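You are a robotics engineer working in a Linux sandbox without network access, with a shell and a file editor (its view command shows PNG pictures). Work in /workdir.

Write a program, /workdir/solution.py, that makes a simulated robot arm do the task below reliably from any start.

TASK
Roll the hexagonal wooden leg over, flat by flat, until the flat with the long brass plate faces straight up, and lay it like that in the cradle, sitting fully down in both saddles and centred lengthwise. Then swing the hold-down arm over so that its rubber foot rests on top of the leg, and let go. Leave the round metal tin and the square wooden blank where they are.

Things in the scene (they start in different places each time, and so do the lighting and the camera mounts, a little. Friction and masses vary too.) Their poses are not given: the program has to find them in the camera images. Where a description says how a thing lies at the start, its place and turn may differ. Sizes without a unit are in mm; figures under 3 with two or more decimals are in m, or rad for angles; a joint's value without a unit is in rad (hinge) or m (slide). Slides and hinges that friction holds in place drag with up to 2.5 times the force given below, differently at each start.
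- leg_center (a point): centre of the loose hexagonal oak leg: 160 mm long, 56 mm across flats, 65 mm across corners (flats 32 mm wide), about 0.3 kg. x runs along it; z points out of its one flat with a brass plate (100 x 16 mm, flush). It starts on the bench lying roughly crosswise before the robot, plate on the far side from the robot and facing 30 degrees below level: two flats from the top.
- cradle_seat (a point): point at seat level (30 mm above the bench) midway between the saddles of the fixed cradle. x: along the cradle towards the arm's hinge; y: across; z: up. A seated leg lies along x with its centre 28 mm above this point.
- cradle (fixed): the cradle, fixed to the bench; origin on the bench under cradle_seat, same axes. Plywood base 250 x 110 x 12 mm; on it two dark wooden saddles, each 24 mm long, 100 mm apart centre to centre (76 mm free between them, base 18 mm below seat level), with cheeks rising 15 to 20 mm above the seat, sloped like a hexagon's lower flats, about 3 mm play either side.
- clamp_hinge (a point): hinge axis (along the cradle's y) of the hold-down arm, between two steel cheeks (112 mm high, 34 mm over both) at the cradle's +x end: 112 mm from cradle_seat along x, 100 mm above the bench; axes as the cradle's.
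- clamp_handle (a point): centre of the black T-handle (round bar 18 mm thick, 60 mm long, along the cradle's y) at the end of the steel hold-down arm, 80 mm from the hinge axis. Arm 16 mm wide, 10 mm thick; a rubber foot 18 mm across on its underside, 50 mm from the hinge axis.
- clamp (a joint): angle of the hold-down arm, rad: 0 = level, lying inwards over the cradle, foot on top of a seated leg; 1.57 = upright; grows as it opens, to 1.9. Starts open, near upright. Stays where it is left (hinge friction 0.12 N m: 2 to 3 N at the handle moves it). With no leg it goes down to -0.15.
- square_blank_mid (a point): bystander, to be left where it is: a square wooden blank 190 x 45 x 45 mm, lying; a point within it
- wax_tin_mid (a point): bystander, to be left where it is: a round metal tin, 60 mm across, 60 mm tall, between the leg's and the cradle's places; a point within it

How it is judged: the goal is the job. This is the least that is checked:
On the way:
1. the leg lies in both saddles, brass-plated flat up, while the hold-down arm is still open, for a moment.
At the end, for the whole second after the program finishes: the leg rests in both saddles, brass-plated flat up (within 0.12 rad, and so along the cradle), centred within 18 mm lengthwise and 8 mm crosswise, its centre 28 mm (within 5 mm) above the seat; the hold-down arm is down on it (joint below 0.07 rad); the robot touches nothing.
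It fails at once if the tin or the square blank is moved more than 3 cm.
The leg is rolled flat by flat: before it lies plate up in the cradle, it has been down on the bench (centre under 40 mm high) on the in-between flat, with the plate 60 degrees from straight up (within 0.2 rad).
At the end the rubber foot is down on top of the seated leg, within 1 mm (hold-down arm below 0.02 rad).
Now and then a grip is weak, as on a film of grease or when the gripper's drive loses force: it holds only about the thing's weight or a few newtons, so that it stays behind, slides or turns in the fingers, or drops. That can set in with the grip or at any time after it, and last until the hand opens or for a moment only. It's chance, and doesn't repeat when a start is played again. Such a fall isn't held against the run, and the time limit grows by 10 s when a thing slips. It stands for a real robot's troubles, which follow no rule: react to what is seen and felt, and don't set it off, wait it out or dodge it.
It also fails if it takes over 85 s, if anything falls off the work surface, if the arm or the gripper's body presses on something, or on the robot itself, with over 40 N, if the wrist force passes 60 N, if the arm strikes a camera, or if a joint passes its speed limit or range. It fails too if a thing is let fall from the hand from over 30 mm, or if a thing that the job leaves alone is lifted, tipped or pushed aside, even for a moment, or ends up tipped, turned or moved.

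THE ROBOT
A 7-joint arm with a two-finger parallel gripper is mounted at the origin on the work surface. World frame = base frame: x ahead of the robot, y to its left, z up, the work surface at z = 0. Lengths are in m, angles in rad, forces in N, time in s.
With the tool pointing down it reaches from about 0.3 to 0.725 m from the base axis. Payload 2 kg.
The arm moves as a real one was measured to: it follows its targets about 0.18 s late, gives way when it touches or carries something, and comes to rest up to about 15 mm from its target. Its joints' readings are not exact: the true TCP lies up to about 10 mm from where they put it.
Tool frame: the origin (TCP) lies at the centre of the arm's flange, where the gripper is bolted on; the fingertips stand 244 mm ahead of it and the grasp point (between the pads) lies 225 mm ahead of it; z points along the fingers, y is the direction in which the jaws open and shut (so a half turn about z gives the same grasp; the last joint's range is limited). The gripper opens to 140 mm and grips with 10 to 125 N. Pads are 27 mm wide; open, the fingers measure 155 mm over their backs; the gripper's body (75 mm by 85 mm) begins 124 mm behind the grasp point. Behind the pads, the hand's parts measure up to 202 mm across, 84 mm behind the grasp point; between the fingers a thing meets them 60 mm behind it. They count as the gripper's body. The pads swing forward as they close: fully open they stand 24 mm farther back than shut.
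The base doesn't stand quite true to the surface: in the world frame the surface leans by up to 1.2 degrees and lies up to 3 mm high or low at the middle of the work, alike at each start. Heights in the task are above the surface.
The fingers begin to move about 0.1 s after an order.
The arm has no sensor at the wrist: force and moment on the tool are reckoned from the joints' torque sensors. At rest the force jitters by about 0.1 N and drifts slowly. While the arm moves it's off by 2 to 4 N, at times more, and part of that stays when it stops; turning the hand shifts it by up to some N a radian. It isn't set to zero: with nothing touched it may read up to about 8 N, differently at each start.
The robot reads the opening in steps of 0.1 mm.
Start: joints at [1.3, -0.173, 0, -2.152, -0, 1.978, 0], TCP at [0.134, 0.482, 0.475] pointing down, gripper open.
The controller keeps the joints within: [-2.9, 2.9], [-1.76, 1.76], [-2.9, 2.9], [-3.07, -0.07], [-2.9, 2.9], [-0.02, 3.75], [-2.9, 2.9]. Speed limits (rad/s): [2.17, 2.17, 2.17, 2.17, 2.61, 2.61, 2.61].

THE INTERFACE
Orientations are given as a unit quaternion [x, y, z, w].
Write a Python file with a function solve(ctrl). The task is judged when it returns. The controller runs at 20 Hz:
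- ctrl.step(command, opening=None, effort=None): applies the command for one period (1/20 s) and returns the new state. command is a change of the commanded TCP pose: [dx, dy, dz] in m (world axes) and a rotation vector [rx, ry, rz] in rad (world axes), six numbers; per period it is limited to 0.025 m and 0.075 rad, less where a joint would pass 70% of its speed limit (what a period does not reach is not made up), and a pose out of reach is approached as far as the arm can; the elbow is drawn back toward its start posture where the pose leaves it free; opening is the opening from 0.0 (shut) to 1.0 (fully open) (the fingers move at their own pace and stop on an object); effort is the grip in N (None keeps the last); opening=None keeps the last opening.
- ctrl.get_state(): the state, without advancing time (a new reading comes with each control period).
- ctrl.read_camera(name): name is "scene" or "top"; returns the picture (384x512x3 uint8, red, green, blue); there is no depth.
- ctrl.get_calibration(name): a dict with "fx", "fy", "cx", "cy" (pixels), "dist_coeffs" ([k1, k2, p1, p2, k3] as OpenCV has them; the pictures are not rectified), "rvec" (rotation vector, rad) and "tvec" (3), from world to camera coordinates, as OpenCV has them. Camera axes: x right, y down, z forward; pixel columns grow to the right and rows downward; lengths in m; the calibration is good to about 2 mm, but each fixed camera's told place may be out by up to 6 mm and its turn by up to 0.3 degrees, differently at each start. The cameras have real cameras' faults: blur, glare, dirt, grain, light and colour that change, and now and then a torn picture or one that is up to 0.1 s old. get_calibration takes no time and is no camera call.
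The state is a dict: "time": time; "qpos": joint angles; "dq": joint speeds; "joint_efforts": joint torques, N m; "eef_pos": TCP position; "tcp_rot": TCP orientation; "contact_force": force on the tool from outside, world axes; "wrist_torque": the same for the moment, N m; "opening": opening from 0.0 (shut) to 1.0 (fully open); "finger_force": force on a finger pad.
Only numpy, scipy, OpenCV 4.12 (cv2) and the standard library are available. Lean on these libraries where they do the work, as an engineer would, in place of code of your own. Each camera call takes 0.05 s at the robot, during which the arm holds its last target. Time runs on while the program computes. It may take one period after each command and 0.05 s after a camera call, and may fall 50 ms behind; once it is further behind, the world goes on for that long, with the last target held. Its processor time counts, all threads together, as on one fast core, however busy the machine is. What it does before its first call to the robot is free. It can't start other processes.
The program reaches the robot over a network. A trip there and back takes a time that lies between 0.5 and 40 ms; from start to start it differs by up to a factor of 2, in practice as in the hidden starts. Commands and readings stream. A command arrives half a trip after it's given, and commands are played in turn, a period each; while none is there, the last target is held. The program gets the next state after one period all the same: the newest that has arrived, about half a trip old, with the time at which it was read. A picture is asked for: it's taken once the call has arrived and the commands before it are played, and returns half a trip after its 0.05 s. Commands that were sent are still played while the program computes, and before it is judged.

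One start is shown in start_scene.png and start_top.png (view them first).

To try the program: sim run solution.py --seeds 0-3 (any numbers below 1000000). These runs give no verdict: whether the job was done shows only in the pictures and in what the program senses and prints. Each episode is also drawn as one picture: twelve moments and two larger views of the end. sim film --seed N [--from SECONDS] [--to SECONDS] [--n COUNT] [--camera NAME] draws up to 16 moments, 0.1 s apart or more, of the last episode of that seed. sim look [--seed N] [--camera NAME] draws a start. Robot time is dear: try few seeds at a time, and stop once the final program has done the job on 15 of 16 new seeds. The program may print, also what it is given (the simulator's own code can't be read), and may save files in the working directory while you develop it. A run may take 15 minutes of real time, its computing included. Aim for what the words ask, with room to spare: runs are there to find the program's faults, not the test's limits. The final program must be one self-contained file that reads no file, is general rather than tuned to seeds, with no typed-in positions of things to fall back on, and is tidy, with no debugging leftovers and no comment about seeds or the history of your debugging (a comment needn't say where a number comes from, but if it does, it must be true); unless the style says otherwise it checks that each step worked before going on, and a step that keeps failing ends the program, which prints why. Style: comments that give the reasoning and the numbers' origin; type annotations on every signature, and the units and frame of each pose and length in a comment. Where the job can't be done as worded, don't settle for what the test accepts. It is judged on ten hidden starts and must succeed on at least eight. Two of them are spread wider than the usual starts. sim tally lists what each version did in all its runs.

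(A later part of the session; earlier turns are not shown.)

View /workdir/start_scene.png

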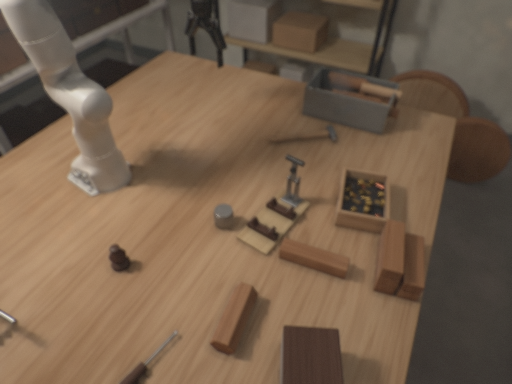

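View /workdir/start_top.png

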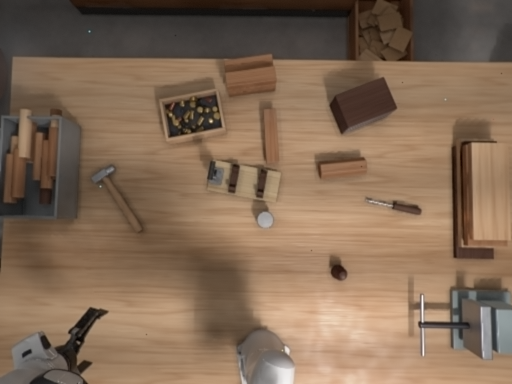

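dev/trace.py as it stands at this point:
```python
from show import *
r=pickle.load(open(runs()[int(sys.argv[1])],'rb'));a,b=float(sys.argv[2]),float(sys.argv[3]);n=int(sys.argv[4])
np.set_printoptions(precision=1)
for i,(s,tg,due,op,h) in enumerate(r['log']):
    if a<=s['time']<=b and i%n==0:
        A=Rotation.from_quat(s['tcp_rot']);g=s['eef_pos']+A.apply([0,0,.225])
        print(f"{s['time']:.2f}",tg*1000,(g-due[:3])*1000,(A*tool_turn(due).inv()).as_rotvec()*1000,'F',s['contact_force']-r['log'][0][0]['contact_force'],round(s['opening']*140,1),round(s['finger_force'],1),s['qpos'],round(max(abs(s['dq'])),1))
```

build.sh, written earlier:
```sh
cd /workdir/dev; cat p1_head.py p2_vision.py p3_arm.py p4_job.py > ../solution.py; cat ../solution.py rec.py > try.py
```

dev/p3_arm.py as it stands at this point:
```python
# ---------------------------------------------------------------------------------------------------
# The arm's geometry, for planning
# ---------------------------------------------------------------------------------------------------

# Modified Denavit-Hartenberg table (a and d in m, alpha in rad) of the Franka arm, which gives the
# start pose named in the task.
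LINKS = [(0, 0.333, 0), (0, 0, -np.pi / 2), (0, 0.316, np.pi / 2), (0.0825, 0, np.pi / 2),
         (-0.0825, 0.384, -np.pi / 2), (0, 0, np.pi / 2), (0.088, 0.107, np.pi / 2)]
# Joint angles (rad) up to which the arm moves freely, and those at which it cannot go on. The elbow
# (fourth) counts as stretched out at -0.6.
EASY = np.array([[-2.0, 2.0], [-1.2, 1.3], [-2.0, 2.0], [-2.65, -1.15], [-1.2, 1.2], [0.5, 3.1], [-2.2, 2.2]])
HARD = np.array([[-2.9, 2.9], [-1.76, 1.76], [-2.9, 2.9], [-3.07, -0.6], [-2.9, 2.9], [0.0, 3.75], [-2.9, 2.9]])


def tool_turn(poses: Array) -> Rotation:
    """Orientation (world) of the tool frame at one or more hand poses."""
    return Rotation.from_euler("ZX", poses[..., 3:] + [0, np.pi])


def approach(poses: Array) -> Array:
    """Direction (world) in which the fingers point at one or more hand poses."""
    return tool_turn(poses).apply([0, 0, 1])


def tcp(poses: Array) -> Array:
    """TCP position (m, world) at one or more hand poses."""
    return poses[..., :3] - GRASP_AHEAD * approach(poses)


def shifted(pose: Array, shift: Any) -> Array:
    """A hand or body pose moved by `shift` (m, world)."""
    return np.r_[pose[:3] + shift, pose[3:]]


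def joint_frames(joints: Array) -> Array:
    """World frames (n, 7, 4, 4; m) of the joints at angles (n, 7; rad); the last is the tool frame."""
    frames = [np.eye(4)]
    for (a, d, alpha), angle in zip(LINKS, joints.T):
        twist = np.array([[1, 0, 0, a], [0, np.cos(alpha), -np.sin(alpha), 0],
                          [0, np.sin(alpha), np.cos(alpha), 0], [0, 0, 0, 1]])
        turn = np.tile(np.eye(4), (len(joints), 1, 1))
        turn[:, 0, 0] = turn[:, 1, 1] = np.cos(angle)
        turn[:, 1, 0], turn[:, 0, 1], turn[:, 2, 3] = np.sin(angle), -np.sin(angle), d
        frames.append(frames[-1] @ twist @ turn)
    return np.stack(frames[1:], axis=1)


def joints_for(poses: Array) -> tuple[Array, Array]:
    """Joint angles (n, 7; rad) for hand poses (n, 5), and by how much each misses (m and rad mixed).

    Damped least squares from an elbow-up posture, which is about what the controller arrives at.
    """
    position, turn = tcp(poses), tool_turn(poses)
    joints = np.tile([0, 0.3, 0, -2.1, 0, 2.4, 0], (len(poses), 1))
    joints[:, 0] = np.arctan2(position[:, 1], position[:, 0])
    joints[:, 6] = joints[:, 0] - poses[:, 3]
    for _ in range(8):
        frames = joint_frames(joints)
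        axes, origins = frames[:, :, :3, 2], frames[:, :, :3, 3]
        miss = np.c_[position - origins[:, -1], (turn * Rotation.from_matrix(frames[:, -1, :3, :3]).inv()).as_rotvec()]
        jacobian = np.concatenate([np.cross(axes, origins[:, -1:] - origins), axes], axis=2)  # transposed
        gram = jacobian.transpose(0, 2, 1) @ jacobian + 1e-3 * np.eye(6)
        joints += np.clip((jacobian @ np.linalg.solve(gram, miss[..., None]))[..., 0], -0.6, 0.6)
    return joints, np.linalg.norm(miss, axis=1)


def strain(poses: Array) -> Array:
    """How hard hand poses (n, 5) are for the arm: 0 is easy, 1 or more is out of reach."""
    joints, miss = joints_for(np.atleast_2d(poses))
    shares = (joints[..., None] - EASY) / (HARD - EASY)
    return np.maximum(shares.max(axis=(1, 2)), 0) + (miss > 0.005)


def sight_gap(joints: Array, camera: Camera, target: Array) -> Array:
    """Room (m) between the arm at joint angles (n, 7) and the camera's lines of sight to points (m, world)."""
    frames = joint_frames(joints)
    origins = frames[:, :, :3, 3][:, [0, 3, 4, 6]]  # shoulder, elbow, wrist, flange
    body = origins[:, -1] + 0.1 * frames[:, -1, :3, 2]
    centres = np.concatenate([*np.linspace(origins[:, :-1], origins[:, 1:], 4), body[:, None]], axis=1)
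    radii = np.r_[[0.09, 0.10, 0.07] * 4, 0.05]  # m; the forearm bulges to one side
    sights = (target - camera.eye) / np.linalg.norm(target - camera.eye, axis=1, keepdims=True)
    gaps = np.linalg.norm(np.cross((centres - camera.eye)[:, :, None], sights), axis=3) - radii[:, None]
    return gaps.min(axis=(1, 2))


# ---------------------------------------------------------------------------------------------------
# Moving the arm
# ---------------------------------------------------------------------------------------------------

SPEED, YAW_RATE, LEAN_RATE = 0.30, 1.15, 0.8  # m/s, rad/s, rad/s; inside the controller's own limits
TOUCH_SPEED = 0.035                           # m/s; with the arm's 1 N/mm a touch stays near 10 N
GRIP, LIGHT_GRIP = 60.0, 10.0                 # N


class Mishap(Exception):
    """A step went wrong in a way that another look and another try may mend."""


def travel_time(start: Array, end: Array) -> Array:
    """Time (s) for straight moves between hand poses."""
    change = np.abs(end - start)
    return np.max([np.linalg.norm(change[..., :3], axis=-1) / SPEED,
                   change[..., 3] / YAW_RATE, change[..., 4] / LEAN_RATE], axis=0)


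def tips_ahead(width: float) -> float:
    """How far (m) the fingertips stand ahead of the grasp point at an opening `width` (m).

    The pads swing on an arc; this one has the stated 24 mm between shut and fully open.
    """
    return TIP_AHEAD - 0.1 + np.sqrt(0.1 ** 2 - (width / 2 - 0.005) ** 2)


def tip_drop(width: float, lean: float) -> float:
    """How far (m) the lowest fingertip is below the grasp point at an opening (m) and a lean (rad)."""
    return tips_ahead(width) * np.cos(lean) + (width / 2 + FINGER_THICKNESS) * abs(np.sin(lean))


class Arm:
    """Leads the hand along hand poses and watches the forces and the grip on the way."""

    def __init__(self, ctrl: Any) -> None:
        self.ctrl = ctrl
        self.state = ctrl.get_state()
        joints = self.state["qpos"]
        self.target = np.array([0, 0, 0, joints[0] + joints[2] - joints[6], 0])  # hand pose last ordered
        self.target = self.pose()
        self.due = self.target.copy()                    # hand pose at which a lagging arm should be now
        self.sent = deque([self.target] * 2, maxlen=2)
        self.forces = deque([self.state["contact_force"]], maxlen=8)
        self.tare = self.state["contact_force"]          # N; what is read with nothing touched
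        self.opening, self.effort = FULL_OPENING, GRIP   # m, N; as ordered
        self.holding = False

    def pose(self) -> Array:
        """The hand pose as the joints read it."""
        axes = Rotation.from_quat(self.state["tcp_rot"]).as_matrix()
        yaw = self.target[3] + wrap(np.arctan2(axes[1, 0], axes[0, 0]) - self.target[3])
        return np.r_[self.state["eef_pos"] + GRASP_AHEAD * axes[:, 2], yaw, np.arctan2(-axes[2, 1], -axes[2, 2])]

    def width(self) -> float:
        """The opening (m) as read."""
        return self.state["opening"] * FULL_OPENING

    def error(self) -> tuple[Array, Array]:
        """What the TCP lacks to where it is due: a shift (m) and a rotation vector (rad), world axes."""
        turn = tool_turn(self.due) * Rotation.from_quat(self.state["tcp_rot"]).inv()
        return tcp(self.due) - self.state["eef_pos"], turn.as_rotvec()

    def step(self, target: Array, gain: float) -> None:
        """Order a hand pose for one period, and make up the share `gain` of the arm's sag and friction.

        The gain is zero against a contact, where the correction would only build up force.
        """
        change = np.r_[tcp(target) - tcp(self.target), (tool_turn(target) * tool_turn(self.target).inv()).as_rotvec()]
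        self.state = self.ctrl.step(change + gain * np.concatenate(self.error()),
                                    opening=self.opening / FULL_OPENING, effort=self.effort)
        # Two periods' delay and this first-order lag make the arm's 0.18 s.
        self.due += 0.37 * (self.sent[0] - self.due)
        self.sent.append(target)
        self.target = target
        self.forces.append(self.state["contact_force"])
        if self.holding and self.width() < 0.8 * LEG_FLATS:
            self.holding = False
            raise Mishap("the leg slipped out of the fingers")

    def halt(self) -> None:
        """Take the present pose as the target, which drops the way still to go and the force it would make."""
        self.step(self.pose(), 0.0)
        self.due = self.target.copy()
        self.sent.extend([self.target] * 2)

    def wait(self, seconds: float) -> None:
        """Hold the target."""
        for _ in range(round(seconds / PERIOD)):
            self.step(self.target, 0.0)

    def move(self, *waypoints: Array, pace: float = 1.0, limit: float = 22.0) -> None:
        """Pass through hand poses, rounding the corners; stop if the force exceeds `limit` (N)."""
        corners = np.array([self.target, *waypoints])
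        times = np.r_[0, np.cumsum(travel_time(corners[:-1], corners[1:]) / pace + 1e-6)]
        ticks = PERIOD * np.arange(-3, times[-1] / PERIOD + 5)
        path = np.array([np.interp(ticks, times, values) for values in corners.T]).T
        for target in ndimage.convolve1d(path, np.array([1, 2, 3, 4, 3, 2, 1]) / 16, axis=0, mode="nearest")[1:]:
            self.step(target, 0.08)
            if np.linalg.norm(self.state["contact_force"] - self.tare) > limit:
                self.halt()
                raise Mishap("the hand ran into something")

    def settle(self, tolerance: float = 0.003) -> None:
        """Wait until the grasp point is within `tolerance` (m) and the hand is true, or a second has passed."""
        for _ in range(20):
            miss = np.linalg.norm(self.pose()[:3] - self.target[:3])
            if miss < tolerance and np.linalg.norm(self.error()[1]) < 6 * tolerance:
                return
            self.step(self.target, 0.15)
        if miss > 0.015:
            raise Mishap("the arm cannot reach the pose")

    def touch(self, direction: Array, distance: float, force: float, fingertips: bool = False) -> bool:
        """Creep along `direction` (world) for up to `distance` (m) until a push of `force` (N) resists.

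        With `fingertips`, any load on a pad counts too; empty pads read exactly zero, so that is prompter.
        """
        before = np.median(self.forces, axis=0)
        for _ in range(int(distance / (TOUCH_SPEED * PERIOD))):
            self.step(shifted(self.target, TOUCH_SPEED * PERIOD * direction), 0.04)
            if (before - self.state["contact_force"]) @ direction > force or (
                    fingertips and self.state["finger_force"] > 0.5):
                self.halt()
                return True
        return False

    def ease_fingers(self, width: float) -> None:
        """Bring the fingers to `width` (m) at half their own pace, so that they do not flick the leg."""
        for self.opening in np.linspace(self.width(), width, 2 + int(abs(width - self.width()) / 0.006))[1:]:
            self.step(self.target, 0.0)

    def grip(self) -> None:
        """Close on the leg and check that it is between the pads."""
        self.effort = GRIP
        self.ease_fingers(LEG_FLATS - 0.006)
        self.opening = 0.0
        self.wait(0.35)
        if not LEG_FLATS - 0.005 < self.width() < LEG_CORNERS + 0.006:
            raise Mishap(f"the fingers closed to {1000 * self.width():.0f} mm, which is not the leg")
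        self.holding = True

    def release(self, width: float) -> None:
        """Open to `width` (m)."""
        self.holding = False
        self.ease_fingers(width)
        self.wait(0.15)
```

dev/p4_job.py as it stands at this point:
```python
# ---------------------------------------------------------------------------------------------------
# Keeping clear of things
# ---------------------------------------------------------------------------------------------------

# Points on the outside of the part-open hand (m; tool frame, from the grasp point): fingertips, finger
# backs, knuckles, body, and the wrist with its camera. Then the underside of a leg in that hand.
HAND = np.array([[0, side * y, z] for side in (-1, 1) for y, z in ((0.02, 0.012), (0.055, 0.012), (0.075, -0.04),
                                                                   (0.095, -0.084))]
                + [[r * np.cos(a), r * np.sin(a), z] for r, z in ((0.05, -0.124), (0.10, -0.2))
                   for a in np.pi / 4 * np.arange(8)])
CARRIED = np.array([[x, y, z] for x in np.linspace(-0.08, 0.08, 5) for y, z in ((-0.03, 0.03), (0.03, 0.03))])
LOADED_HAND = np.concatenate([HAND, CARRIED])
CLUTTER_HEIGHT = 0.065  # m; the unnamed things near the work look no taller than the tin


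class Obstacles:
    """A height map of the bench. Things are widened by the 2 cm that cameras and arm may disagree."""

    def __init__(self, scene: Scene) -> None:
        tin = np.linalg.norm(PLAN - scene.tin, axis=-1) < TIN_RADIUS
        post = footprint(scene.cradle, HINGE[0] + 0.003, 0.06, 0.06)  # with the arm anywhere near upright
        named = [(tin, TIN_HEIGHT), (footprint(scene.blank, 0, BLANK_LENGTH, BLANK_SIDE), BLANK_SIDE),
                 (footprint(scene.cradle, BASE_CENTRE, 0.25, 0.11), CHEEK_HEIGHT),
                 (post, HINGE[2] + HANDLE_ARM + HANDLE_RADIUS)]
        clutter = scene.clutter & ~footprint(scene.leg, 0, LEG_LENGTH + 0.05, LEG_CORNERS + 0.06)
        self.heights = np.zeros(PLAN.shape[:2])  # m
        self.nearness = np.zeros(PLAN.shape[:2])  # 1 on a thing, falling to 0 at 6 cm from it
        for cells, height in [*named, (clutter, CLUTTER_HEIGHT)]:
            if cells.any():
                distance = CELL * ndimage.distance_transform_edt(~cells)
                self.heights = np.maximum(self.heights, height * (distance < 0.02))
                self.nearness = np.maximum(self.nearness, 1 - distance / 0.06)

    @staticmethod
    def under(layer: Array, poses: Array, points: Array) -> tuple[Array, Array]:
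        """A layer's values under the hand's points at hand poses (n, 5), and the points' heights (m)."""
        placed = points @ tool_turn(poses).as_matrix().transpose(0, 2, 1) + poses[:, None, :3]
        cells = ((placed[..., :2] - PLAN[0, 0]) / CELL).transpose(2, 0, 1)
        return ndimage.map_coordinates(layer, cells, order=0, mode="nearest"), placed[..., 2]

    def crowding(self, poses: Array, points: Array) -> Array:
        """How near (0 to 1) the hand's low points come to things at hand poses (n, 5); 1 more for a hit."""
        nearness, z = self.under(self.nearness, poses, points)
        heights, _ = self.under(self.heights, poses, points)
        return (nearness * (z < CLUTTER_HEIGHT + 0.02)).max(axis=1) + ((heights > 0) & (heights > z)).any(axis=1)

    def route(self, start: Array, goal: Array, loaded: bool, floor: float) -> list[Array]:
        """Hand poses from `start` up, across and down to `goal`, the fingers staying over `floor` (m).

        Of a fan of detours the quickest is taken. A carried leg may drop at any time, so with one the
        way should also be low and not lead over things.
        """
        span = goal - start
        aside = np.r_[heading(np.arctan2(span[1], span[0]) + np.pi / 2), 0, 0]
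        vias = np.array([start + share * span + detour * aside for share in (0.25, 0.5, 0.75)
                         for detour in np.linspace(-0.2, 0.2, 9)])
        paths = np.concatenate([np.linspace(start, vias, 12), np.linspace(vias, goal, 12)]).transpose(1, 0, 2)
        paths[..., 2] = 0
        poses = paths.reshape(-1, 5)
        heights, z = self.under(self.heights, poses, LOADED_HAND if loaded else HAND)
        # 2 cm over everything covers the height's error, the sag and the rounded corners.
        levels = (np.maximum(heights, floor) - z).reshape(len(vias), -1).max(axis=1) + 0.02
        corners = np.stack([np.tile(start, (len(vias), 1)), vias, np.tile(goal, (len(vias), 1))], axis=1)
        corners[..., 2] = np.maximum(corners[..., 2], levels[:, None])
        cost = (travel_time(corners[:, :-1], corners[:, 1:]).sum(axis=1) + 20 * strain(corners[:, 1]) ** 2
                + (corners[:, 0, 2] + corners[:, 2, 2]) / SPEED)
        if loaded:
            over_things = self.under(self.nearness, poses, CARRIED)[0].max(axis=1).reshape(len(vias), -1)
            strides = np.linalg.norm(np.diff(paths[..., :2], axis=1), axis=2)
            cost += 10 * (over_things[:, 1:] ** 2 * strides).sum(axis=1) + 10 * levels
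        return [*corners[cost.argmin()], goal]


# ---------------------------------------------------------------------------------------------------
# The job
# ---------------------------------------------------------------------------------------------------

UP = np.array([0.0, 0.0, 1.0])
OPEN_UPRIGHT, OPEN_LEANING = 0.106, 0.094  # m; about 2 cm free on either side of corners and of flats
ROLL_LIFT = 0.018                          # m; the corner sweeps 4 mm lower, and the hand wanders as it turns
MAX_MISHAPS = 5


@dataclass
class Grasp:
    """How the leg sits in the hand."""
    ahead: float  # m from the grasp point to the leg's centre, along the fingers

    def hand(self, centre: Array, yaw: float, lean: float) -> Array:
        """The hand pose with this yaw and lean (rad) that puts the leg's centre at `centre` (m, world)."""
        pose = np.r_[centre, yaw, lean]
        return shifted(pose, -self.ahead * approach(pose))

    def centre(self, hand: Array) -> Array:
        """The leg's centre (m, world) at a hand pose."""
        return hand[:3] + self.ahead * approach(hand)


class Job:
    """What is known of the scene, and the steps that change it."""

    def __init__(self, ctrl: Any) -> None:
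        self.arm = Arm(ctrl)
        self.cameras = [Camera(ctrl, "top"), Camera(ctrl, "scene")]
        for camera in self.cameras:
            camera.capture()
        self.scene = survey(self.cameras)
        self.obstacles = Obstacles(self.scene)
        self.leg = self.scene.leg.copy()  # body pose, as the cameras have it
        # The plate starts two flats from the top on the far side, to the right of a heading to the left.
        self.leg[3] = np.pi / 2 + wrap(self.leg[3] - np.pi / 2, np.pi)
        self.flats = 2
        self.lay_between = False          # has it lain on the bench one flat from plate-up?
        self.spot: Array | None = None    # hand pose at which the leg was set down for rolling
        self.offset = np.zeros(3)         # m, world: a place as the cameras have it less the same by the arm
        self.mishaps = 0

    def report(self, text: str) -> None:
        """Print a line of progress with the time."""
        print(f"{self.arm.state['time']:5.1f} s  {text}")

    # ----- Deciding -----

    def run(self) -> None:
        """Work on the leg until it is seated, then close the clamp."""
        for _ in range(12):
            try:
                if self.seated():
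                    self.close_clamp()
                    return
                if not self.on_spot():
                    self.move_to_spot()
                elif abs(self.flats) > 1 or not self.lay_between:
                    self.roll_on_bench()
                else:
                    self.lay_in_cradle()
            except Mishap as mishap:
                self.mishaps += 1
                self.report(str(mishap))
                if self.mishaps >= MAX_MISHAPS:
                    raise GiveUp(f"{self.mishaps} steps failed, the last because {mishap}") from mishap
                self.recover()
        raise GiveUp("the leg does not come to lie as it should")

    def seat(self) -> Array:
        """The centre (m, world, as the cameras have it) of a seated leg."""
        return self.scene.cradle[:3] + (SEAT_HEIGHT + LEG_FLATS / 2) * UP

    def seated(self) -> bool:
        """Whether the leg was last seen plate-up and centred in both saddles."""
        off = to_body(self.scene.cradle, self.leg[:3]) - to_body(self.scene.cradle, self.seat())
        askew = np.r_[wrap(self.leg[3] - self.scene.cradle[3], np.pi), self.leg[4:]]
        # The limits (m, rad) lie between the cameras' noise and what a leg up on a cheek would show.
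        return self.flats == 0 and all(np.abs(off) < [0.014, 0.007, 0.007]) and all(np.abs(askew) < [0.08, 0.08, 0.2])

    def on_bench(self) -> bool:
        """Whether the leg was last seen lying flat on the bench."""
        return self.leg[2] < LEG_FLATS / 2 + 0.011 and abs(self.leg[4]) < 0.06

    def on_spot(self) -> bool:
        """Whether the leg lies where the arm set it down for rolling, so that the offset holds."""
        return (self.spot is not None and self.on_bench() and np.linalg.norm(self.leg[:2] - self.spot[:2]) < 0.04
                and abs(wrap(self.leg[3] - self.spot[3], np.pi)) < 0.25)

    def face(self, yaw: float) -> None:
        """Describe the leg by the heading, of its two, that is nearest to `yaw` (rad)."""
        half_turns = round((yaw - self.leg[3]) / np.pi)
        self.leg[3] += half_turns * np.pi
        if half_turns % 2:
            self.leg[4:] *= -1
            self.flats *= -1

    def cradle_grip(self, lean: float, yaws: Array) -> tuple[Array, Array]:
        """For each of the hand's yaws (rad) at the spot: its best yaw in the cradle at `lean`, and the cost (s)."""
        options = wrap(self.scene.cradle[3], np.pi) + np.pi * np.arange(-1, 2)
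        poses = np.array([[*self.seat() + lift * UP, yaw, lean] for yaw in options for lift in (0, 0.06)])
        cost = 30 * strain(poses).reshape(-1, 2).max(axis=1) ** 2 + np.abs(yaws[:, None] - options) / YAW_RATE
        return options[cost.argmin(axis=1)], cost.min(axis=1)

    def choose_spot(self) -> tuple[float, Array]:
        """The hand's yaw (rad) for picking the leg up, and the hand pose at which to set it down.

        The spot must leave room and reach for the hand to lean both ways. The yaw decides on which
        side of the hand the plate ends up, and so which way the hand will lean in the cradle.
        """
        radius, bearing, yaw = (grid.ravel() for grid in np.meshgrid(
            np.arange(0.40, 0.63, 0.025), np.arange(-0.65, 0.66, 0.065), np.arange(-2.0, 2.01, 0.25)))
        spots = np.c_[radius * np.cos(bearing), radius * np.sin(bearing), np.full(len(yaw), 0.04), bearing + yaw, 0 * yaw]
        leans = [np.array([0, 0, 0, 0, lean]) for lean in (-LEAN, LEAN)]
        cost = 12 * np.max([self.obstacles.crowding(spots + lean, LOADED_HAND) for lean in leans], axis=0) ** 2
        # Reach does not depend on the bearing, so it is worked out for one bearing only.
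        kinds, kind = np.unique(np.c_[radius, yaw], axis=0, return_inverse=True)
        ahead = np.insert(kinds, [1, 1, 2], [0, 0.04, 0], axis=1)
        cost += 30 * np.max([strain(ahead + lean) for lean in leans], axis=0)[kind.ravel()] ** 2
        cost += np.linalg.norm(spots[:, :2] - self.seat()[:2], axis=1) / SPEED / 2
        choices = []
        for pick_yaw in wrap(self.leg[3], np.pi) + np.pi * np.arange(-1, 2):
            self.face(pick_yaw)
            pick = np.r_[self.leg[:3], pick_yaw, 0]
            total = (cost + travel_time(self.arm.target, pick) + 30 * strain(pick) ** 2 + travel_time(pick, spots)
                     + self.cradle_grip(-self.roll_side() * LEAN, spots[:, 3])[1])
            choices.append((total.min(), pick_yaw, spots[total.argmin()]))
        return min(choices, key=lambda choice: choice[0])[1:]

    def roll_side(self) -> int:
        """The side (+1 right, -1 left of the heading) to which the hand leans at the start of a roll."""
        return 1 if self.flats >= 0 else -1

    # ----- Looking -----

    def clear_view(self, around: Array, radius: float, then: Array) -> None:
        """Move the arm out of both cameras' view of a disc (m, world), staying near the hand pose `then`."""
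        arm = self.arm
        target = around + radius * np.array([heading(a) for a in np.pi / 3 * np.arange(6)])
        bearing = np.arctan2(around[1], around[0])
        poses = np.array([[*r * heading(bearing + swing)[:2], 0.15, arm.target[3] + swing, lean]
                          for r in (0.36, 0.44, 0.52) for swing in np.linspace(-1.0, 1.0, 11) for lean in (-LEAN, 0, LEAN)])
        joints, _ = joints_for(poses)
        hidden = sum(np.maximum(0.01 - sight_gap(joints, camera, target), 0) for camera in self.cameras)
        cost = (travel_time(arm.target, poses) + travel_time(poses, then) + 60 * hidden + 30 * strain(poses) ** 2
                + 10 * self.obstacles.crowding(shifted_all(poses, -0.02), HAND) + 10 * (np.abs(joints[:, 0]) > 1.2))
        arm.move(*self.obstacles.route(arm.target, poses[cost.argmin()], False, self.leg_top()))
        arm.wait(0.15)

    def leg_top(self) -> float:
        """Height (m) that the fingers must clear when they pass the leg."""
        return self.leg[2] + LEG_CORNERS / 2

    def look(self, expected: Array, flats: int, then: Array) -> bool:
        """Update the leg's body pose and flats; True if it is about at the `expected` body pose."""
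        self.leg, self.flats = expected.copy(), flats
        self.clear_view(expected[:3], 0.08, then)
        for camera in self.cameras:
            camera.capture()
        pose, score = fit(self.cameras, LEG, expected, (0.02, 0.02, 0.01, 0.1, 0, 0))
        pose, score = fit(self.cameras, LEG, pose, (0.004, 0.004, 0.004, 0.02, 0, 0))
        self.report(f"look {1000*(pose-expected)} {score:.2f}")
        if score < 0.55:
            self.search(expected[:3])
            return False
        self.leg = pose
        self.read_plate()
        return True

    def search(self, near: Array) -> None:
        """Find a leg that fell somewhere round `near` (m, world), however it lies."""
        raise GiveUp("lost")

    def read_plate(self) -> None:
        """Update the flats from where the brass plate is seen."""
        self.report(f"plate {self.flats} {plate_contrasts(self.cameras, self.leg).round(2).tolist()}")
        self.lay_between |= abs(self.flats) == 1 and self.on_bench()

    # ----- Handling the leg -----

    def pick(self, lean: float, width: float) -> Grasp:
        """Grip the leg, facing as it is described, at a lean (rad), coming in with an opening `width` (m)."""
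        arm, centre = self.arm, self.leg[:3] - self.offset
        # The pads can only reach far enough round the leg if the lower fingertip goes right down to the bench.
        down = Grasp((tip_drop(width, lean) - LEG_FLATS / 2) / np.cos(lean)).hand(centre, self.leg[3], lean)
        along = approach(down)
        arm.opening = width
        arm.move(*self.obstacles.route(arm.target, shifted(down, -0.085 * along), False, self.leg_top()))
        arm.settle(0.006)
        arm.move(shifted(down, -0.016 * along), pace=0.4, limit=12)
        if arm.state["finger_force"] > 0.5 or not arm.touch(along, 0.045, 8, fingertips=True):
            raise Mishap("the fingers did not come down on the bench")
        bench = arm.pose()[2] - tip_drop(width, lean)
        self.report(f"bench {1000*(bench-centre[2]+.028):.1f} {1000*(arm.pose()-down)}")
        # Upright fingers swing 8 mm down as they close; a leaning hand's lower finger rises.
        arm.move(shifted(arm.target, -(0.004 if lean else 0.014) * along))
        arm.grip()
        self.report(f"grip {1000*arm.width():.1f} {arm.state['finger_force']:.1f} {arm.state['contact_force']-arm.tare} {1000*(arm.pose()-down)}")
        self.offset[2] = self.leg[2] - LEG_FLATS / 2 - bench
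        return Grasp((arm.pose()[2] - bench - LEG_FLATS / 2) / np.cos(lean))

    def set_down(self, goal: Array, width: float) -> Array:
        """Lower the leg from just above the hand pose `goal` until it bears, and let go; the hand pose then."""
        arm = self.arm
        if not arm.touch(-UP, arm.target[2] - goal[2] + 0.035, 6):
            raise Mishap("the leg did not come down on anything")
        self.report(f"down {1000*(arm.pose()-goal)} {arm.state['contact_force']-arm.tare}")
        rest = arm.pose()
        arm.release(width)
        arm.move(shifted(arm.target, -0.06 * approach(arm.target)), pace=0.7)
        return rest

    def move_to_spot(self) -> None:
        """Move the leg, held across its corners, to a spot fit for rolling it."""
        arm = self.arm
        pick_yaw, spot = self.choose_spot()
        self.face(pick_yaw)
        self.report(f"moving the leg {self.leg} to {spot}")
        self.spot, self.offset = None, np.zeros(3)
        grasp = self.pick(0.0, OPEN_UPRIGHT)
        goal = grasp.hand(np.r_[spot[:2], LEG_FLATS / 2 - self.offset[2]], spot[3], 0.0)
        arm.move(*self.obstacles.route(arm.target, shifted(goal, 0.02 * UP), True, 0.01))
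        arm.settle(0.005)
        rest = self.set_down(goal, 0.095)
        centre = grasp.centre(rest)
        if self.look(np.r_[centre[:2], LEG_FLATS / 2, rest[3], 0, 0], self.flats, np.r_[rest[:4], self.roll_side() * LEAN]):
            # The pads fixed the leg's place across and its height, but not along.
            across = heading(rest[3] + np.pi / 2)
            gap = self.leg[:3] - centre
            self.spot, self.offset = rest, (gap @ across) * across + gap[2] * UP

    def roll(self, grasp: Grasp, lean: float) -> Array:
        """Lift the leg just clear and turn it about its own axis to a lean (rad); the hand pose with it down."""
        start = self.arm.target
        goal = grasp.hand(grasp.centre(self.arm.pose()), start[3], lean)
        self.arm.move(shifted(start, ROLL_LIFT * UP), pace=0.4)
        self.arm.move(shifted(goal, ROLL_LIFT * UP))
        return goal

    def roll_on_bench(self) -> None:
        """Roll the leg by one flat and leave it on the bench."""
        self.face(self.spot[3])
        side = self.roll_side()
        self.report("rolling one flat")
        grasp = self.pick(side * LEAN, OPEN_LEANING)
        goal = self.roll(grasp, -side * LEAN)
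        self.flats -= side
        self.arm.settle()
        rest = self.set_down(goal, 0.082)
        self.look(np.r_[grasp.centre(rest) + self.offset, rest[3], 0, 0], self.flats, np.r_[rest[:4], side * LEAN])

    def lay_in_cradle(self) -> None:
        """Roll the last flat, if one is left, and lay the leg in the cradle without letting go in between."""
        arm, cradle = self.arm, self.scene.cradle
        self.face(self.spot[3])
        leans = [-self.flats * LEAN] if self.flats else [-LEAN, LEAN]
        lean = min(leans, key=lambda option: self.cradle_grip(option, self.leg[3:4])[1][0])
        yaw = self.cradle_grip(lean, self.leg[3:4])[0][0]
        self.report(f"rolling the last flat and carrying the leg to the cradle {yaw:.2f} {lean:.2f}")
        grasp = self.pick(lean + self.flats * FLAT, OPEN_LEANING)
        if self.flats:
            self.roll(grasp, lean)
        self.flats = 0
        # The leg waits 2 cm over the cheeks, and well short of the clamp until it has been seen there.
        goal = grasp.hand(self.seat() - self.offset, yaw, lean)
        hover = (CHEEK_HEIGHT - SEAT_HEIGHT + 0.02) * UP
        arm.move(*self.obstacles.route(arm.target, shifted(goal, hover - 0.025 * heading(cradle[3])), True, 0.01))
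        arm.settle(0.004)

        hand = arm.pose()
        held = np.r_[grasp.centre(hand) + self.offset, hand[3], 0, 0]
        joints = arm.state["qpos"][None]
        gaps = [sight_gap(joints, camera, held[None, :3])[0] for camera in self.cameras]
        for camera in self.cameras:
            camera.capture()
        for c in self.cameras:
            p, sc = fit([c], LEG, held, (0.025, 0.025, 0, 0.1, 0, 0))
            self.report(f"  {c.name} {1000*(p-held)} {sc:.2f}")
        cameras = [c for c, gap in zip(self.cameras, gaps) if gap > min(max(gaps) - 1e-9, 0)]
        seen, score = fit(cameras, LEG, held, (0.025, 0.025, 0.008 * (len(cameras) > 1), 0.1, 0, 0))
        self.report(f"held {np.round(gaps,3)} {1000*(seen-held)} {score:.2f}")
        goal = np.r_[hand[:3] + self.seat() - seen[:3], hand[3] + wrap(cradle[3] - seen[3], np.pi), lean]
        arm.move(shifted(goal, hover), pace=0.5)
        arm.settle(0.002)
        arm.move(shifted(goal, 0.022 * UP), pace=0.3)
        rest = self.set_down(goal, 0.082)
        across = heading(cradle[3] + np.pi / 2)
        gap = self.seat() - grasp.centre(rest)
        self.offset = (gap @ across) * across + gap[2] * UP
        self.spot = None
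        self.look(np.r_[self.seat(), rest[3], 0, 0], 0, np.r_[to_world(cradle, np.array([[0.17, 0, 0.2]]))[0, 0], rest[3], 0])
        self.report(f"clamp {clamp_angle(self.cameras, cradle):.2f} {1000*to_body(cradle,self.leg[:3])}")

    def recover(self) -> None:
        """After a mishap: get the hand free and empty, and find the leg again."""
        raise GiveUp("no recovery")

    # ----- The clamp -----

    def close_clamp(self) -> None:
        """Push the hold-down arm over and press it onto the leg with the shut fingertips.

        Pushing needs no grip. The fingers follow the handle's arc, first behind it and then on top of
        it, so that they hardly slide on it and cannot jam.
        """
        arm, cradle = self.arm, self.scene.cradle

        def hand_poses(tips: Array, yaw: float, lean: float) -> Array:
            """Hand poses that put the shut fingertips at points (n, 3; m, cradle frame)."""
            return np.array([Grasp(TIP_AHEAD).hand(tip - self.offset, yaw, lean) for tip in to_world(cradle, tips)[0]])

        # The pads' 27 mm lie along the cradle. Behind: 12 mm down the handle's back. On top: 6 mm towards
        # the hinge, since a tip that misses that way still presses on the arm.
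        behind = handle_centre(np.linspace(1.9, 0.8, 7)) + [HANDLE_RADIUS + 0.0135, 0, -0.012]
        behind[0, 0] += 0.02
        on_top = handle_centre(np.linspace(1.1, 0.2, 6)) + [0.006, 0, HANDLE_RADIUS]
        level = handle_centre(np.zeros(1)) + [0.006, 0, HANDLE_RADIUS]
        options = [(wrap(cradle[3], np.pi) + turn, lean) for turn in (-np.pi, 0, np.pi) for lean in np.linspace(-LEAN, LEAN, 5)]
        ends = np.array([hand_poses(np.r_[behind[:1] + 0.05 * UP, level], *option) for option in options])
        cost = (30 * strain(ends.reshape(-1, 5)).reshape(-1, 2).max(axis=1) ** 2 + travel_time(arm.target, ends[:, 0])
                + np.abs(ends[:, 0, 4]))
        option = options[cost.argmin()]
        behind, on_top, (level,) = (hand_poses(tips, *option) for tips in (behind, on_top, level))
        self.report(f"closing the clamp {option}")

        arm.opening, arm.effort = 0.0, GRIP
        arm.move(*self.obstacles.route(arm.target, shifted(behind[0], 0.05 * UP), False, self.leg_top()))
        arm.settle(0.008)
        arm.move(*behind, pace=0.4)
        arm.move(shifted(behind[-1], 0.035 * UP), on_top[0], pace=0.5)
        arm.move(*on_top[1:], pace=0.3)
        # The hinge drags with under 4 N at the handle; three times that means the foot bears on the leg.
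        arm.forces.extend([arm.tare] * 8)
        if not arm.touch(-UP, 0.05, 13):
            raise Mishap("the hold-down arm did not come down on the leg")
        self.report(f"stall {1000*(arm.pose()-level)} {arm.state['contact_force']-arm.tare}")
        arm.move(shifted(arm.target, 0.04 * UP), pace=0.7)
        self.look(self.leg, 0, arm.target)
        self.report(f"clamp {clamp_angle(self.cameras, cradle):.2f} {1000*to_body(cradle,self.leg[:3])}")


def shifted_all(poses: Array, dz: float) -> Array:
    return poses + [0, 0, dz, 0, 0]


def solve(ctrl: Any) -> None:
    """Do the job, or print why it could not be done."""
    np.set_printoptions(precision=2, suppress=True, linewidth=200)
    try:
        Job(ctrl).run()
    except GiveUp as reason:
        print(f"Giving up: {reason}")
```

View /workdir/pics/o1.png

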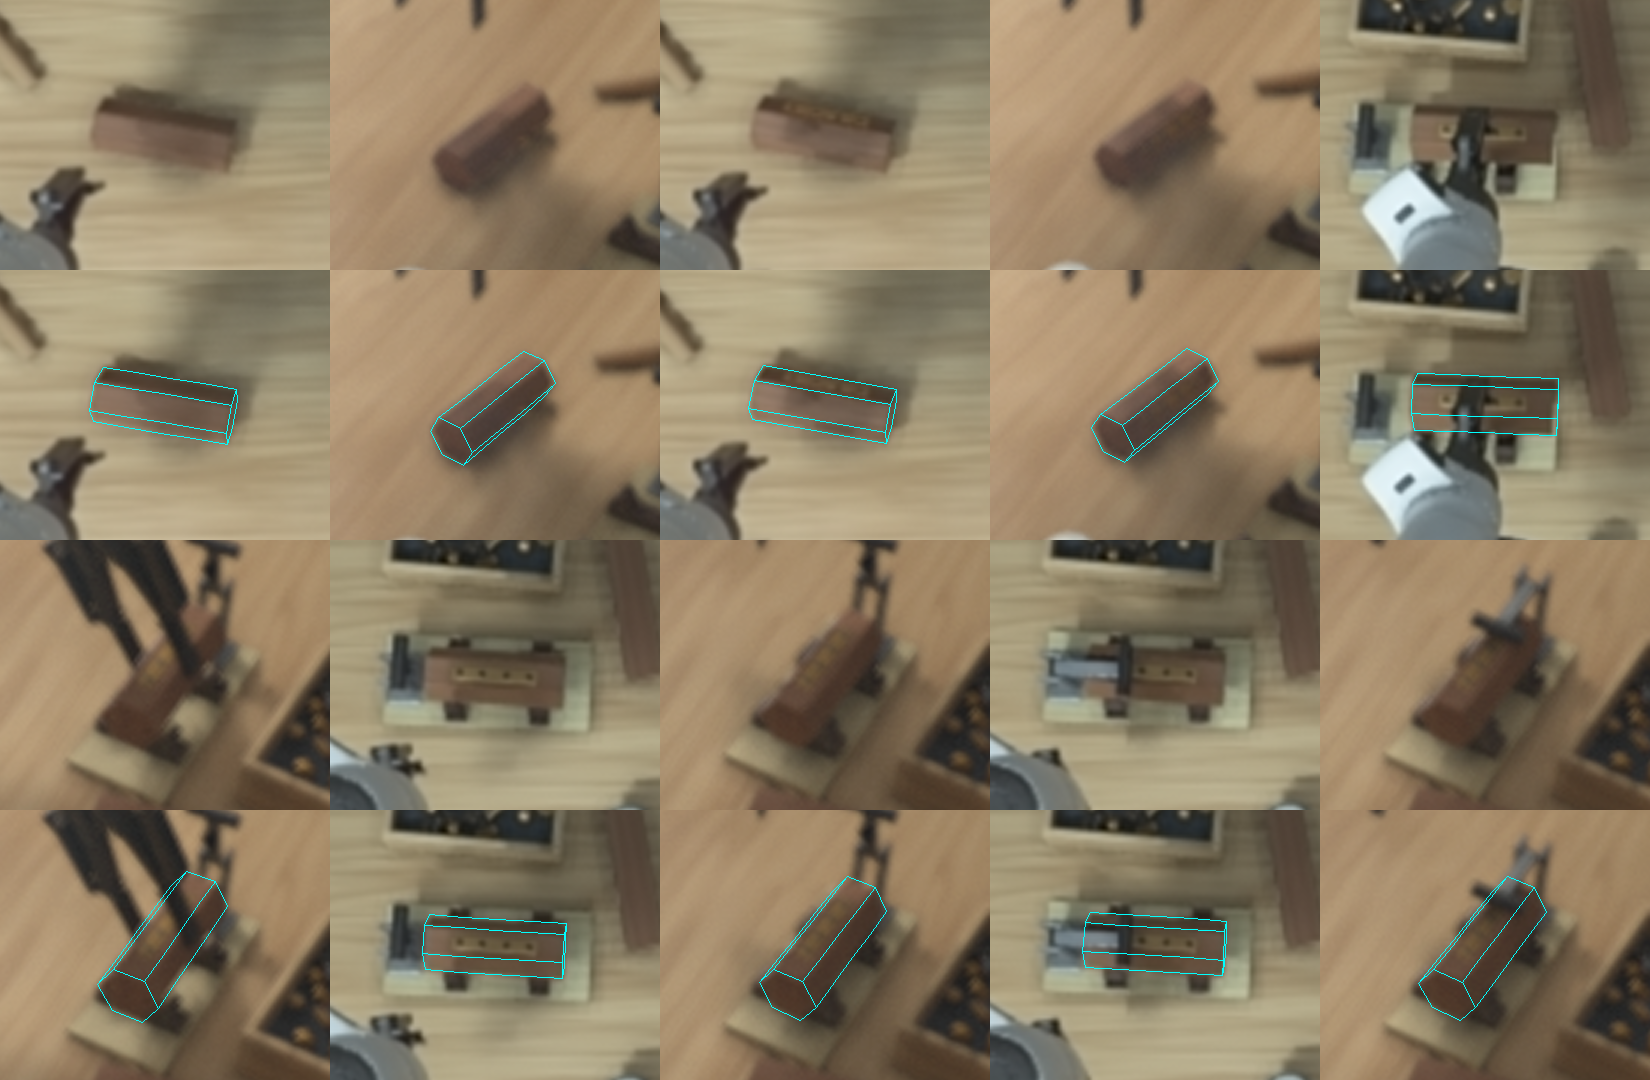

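```bash
cd /workdir/dev; python3 trace.py -1 33.2 33.75 1; python3 - <<'E'
s=open('p3_arm.py').read()
s=s.replace('''            self.step(target, 0.08)
''','''            # In a fast move the error is mostly the joints' unequal lag, which must not be made up.
            self.step(target, 0.12 if travel_time(self.due, target) < 0.08 else 0.02)
''')
s=s.replace("0.30, 1.15, 0.8  #","0.30, 1.15, 0.75  #").replace("[-1.2, 1.2], [0.5, 3.1]","[-0.9, 0.9], [0.5, 3.0]")
s=s.replace("LEG_FLATS - 0.005 <","LEG_FLATS - 0.007 <")
open('p3_arm.py','w').write(s)
s=open('p4_job.py').read()
s=s.replace('''        arm.move(shifted(arm.target, -0.06 * approach(arm.target)), pace=0.7)
''','''        arm.opening = max(width, 0.09)
        arm.move(shifted(arm.target, -0.05 * approach(arm.target)), pace=0.35)
''').replace("rest = self.set_down(goal, 0.082)\n        across","rest = self.set_down(goal, 0.1)\n        across")
open('p4_job.py','w').write(s)
E
sh build.sh; cd ..; sim run dev/try.py --seeds 2-5
```

```text
33.23 [ 439.6  212.6  126.  1411.5 -523.6] [15.8 -4.4 15.2] [ 13.8 -29.4 -26.2] F [-1.7  3.5 -0.1] 53.5 61.8 [ 0.5 -0.3  0.2 -2.7 -0.9  2.7  0.1] 0.8
33.27 [ 449.7  201.6  126.  1418.4 -523.6] [15.9 -6.6 15.7] [ 11.8 -26.1 -29. ] F [-2.7  2.1  0.2] 53.5 61.8 [ 0.5 -0.3  0.1 -2.7 -0.9  2.7  0. ] 0.9
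33.33 [ 459.9  190.5  126.  1425.2 -523.6] [15.7 -9.1 15.1] [ 10.2 -21.8 -30.5] F [-1.4  1.9 -0.3] 53.5 61.4 [ 0.5 -0.3  0.1 -2.7 -0.9  2.7 -0. ] 0.8
33.38 [ 470.   179.5  126.  1432.1 -523.6] [ 15.1 -12.   14.3] [  8.8 -18.4 -30.8] F [-1.4  0.4 -1.4] 54.5 37.6 [ 0.5 -0.3  0.1 -2.7 -0.9  2.7 -0.1] 0.8
33.42 [ 480.2  168.4  126.  1439.  -523.6] [ 14.3 -14.8  13.6] [  7.8 -16.1 -30.2] F [-1.3  1.7 -0.4] 54.9 28.0 [ 0.4 -0.3  0.  -2.7 -0.9  2.7 -0.1] 0.8
33.48 [ 490.3  157.4  126.  1445.8 -523.6] [ 13.1 -17.2  12.9] [  7.1 -14.4 -28.8] F [ 2.2  1.6 -6.2] 53.0 68.5 [ 0.4 -0.3  0.  -2.7 -0.9  2.8 -0.2] 0.8
33.52 [ 500.7  146.8  126.  1452.6 -523.6] [ 11.2 -19.   11.7] [  7.3 -11.9 -26.9] F [-1.7  1.4 -0.4] 53.0 68.0 [ 0.4 -0.3 -0.  -2.7 -0.9  2.8 -0.2] 0.8
33.58 [ 511.5  137.3  126.  1459.4 -523.6] [  8.3 -20.    9.8] [  8.4  -8.5 -24.4] F [-0.5  1.4 -2.2] 53.0 68.1 [ 0.4 -0.3 -0.  -2.7 -0.9  2.8 -0.2] 0.8
33.62 [ 523.1  129.6  126.  1465.9 -523.6] [  4.8 -20.4   7.7] [  9.8  -4.6 -21.8] F [-1.2 -0.5 -1.5] 53.0 68.1 [ 0.4 -0.3 -0.1 -2.7 -0.9  2.9 -0.3] 0.9
33.67 [ 535.8  124.5  126.  1472.2 -523.6] [  1.5 -20.2   6. ] [  9.9  -1.8 -18. ] F [-0.8  0.1 -1.7] 53.0 68.1 [ 0.3 -0.2 -0.1 -2.7 -0.9  2.9 -0.3] 0.8
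33.73 [ 549.5  121.8  126.  1478.2 -523.6] [ -1.1 -19.4   4.9] [  8.2  -1.2 -12.6] F [-3.3 -0.9 -2.2] 53.0 68.1 [ 0.3 -0.2 -0.1 -2.7 -0.9  2.9 -0.4] 0.8
seed 2: ran (49.34 s, 1.07 s of it while the program computed)
  peaks (forces smoothed over 0.04 s; joint_speed as a share of its limit): {'wrist_N': 25.63, 'joint_speed': 0.66}
  printed:
      0.0 s  moving the leg [0.49 0.2  0.03 0.96 0.   0.  ] to [ 0.53  0.22  0.04  0.14 -0.  ]
      5.1 s  bench 3.9 [ 3.03  2.01  3.92 -0.55  3.59]
      6.3 s  grip 61.8 60.6 [ 1.29 -1.88  0.54] [ 6.88  6.13 13.12 -1.47  8.18]
      9.0 s  down [ 5.13  4.37 -0.9  -5.95  3.8 ] [-3.12 -2.58  2.92]
     11.4 s  look [-10.34   3.7   -1.94  13.65   0.     0.  ] 1.21
     11.4 s  plate 2 [[0.03, 0.01, nan, nan, nan, 0.02], [0.02, 0.05, nan, nan, nan, nan]]
     11.4 s  rolling one flat
     15.0 s  bench -3.2 [ 2.99  4.31 -3.24  1.97  6.13]
     16.2 s  grip 53.4 61.6 [-1.14 -1.58 -1.25] [ 5.15  4.08 -0.96 -6.22 17.95]
     19.7 s  down [  1.5   -3.7    5.33 -12.96 -15.19] [-3.47 -1.75  3.75]
     22.3 s  look [ -8.96  -1.59  -6.32 -13.67   0.     0.  ] 1.16
     22.3 s  plate 1 [[0.06, 0.11, nan, nan, nan, 0.03], [0.05, 0.31, nan, nan, nan, nan]]
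     22.3 s  rolling the last flat and carrying the leg to the cradle -1.89 -0.52
     25.8 s  bench 0.8 [ 2.99  1.88  0.8  -2.8   4.89]
     26.9 s  grip 53.4 61.4 [-2.03 -3.49 -1.89] [  7.03   3.58   3.33 -14.14  21.57]
     33.3 s    top [ 24.82 -21.49   0.   -63.34   0.     0.  ] 0.80
     33.3 s    scene [ 12.72   7.94   0.   -98.37   0.     0.  ] 0.65
     33.3 s  held [-0.05 -0.04] [ 12.72   7.94   0.   -98.37   0.     0.  ] 0.65
     36.7 s  down [ 5.12 -1.85  4.54 12.92 15.11] [ 1.35 -0.69  4.19]
     40.1 s  look [  -0.64    4.49   -0.35 -111.28    0.      0.  ] 0.94
     40.1 s  plate 0 [[0.31, 0.08, nan, nan, nan, 0.02], [0.45, nan, nan, nan, nan, 0.03]]
     40.1 s  clamp 1.92 [ 4.06  2.02 57.65]
     40.1 s  closing the clamp (np.float64(-1.8906743546535427), np.float64(0.0))
     46.1 s  stall [ 3.91 -3.46 -6.75  9.77  5.2 ] [-5.72 -0.28 14.59]
     47.6 s  look [  0.06  -0.2    0.78 -11.34   0.     0.  ] 0.93
     47.6 s  plate 0 [[0.36, 0.08, nan, nan, nan, 0.04], [0.38, nan, nan, nan, nan, 0.04]]
     47.6 s  clamp 0.05 [ 3.89  1.9  58.43]
seed 3: ran (16.82 s, 1.08 s of it while the program computed)
  peaks (forces smoothed over 0.04 s; joint_speed as a share of its limit): {'wrist_N': 9.45, 'joint_speed': 0.64}
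  printed:
      0.0 s  moving the leg [ 0.6  -0.3   0.03 -1.29 -0.   -0.  ] to [ 0.59 -0.2   0.04 -1.07 -0.  ]
      6.6 s  bench 7.7 [ 3.    0.02  7.68 -1.9   1.18]
      7.9 s  grip 61.6 61.6 [-0.01 -3.52 -1.71] [ 6.92 -2.52 20.21 -1.01  9.24]
     10.6 s  down [ 0.36 -3.3  -0.21  3.61  3.58] [-3.27 -1.49  0.96]
     13.0 s  look [-1.89  2.4   2.6   3.13  0.    0.  ] 0.93
     13.0 s  plate -2 [[0.02, 0.01, nan, nan, nan, 0.03], [0.02, 0.03, nan, nan, nan, 0.02]]
     13.0 s  rolling one flat
     15.5 s  the arm cannot reach the pose
    Giving up: no recovery
seed 4: ran (48.73 s, 1.44 s of it while the program computed)
  peaks (forces smoothed over 0.04 s; joint_speed as a share of its limit): {'wrist_N': 16.18, 'joint_speed': 0.7}
  printed:
      0.0 s  moving the leg [0.56 0.12 0.03 0.82 0.   0.  ] to [0.49 0.2  0.04 0.89 0.  ]
      5.8 s  bench 2.8 [ 3.35  2.96  2.82 -4.08  8.55]
      7.1 s  grip 63.9 7.4 [2.32 0.62 0.29] [ 6.64  7.04 12.55  7.01 14.57]
      8.9 s  down [ 1.87 -5.43 14.66 -4.88 -5.8 ] [-1.1 -0.8  4.7]
     11.1 s  look [-11.38  -0.93  -0.18 -10.99   0.     0.  ] 1.02
     11.1 s  plate 2 [[0.04, 0.03, nan, nan, nan, 0.04], [0.05, 0.03, nan, nan, nan, nan]]
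     11.1 s  rolling one flat
     15.1 s  bench -18.0 [ -7.16   7.42 -17.95   1.09   1.65]
     16.2 s  grip 53.4 61.7 [-0.7   0.36 -3.6 ] [ -6.04   7.87 -15.69  -3.65   5.19]
     20.3 s  down [ -1.15  -4.73   6.35  -5.62 -15.27] [ 1.38  1.02 -1.58]
     22.9 s  look [ -5.04  -7.45 -10.24 -22.     0.     0.  ] 0.89
     22.9 s  plate 1 [[0.05, 0.19, nan, nan, nan, 0.02], [0.03, 0.35, nan, nan, nan, nan]]
     22.9 s  rolling the last flat and carrying the leg to the cradle 1.34 -0.52
     26.1 s  bench 4.3 [ 5.99 -1.4   4.27  2.24  6.35]
     27.2 s  grip 53.4 61.2 [ 2.17  1.82 -0.72] [ 6.2   1.91  6.83 -5.   18.54]
     32.2 s    top [ 3.79 10.73  0.   -6.88  0.    0.  ] 0.86
     32.2 s    scene [  6.37 -20.45   0.   -38.38   0.     0.  ] 0.90
     32.2 s  held [-0.01  0.06] [  6.37 -20.45   0.   -38.38   0.     0.  ] 0.90
     36.0 s  down [  9.42  -2.71   2.84  -4.34 -36.59] [-0.68  1.01  8.21]
     38.8 s  look [ -0.19   4.41  -3.6  -39.03   0.     0.  ] 1.16
     38.8 s  plate 0 [[0.67, 0.09, nan, nan, nan, 0.06], [0.77, 0.02, nan, nan, nan, nan]]
     38.8 s  clamp 1.55 [ 4.25  1.19 54.4 ]
     38.8 s  closing the clamp (np.float64(1.3400625707030214), np.float64(0.0))
     45.2 s  stall [ 4.67 -1.66 -3.19  3.27 -9.82] [-3.59 -1.55 15.06]
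     47.0 s  look [-0.37  0.69 -0.47  3.69  0.    0.  ] 1.04
     47.0 s  plate 0 [[0.6, 0.09, nan, nan, nan, 0.03], [0.56, 0.03, nan, nan, nan, nan]]
     47.0 s  clamp -0.10 [ 4.83  1.71 53.93]
seed 5: ran (73.35 s, 1.41 s of it while the program computed)
  peaks (forces smoothed over 0.04 s; joint_speed as a share of its limit): {'wrist_N': 15.29, 'joint_speed': 0.63}
  printed:
      0.0 s  moving the leg [ 0.58 -0.2   0.03 -1.73 -0.   -0.  ] to [0.32 0.24 0.04 0.65 0.  ]
      6.2 s  bench 6.9 [  3.54   2.55   6.89 -15.91   1.14]
      7.5 s  grip 61.8 60.8 [ 2.16 -5.86 -0.64] [  9.37   5.4   17.77 -13.67  14.19]
     12.0 s  down [ 1.95  0.07 -4.57 23.35  3.26] [ 1.02 -0.5   6.46]
     14.2 s  look [  2.78   6.39  -3.82 -17.01   0.     0.  ] 0.94
     14.2 s  plate -2 [[0.06, 0.01, nan, nan, nan, 0.06], [0.06, 0.02, 0.16, nan, nan, nan]]
     14.2 s  rolling one flat
     17.8 s  bench -1.2 [ 2.33 -0.21 -1.21 -0.9  -4.56]
     18.9 s  grip 53.7 61.1 [ 0.82  0.78 -2.02] [ 2.18  1.06 -0.28  4.49 -8.84]
     22.5 s  down [-2.17  2.4  -2.56  6.1  13.01] [ 1.33 -4.6   7.12]
     25.1 s  look [  3.86   6.14  -0.85 -14.1    0.     0.  ] 0.95
     25.1 s  plate -1 [[0.03, 0.02, nan, nan, nan, 0.15], [0.04, 0.13, 0.03, nan, nan, nan]]
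     25.1 s  rolling the last flat and carrying the leg to the cradle 1.25 0.52
     28.4 s  bench 3.2 [ 0.78  2.41  3.24  0.67 -5.37]
     29.6 s  grip 53.6 60.4 [-0.64 -0.12 -3.46] [  1.8    2.73   5.11   5.76 -13.97]
     34.5 s    top [ -3.08   1.48   0.   -50.83   0.     0.  ] 0.78
     34.5 s    scene [-7.89 15.8   0.   24.67  0.    0.  ] 1.74
     34.5 s  held [-0.05  0.02] [-7.89 15.8   0.   24.67  0.    0.  ] 1.74
     37.7 s  down [-2.74  3.5  -5.67  4.65 22.22] [ 1.7  -0.23  5.86]
     40.8 s  look [ 9.01 18.81  2.89 -4.76  0.    0.  ] 0.85
     40.8 s  plate 0 [[0.34, 0.03, nan, nan, nan, 0.1], [0.58, 0.16, nan, nan, nan, nan]]
     40.8 s  clamp 1.72 [20.7  -2.58 60.89]
     40.8 s  moving the leg [0.53 0.12 0.06 1.22 0.   0.  ] to [0.32 0.24 0.04 0.65 0.  ]
     45.1 s  bench -16.5 [  0.4    1.43 -16.46  -1.73   0.24]
     46.4 s  grip 62.6 60.1 [-0.39 -1.63  1.57] [ 1.48  0.12 -3.42  2.9  -7.45]
     50.0 s  down [ 2.83  1.24 14.01 -1.84 -7.09] [-2.29 -3.35  7.91]
     52.3 s  look [-20.7  -17.39  -0.87   2.19   0.     0.  ] 0.95
     52.3 s  plate 0 [[0.6, 0.02, nan, nan, nan, 0.1], [0.6, 0.09, 0.05, nan, nan, nan]]
     52.3 s  rolling the last flat and carrying the leg to the cradle 1.25 0.52
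     56.0 s  bench 2.1 [ 2.54  1.2   2.1  -1.27  2.57]
     57.2 s  grip 53.5 61.9 [ 3.93 -2.22  0.87] [ 4.04  0.42  2.89 -5.91  2.73]
     59.8 s    top [-8.33  2.26  0.   -5.79  0.    0.  ] 0.71
     59.8 s    scene [-6.55  6.37  0.   46.75  0.    0.  ] 1.77
     59.8 s  held [-0.04  0.02] [-6.55  6.37  0.   46.75  0.    0.  ] 1.77
     63.3 s  down [  3.7    4.32   2.21 -11.45  12.47] [ 1.9  -1.81  3.9 ]
     66.4 s  look [ 8.19 18.89  4.69 19.27  0.    0.  ] 0.86
     66.4 s  plate 0 [[0.39, 0.03, nan, nan, nan, 0.08], [0.79, 0.16, nan, nan, nan, nan]]
     66.4 s  clamp 1.70 [20.51 -1.78 62.69]
     66.4 s  moving the leg [0.53 0.12 0.06 1.21 0.   0.  ] to [0.32 0.24 0.04 0.65 0.  ]
     70.8 s  bench -18.3 [  0.31   1.17 -18.27  -1.94   0.15]
     72.0 s  the fingers closed to 74 mm, which is not the leg
    Giving up: no recovery
seed 2 drawn, picture: /workdir/pics/film_31_2.png
seed 3 drawn, picture: /workdir/pics/film_31_3.png
seed 4 drawn, picture: /workdir/pics/film_31_4.png
seed 5 drawn, picture: /workdir/pics/film_31_5.png
4 run
```

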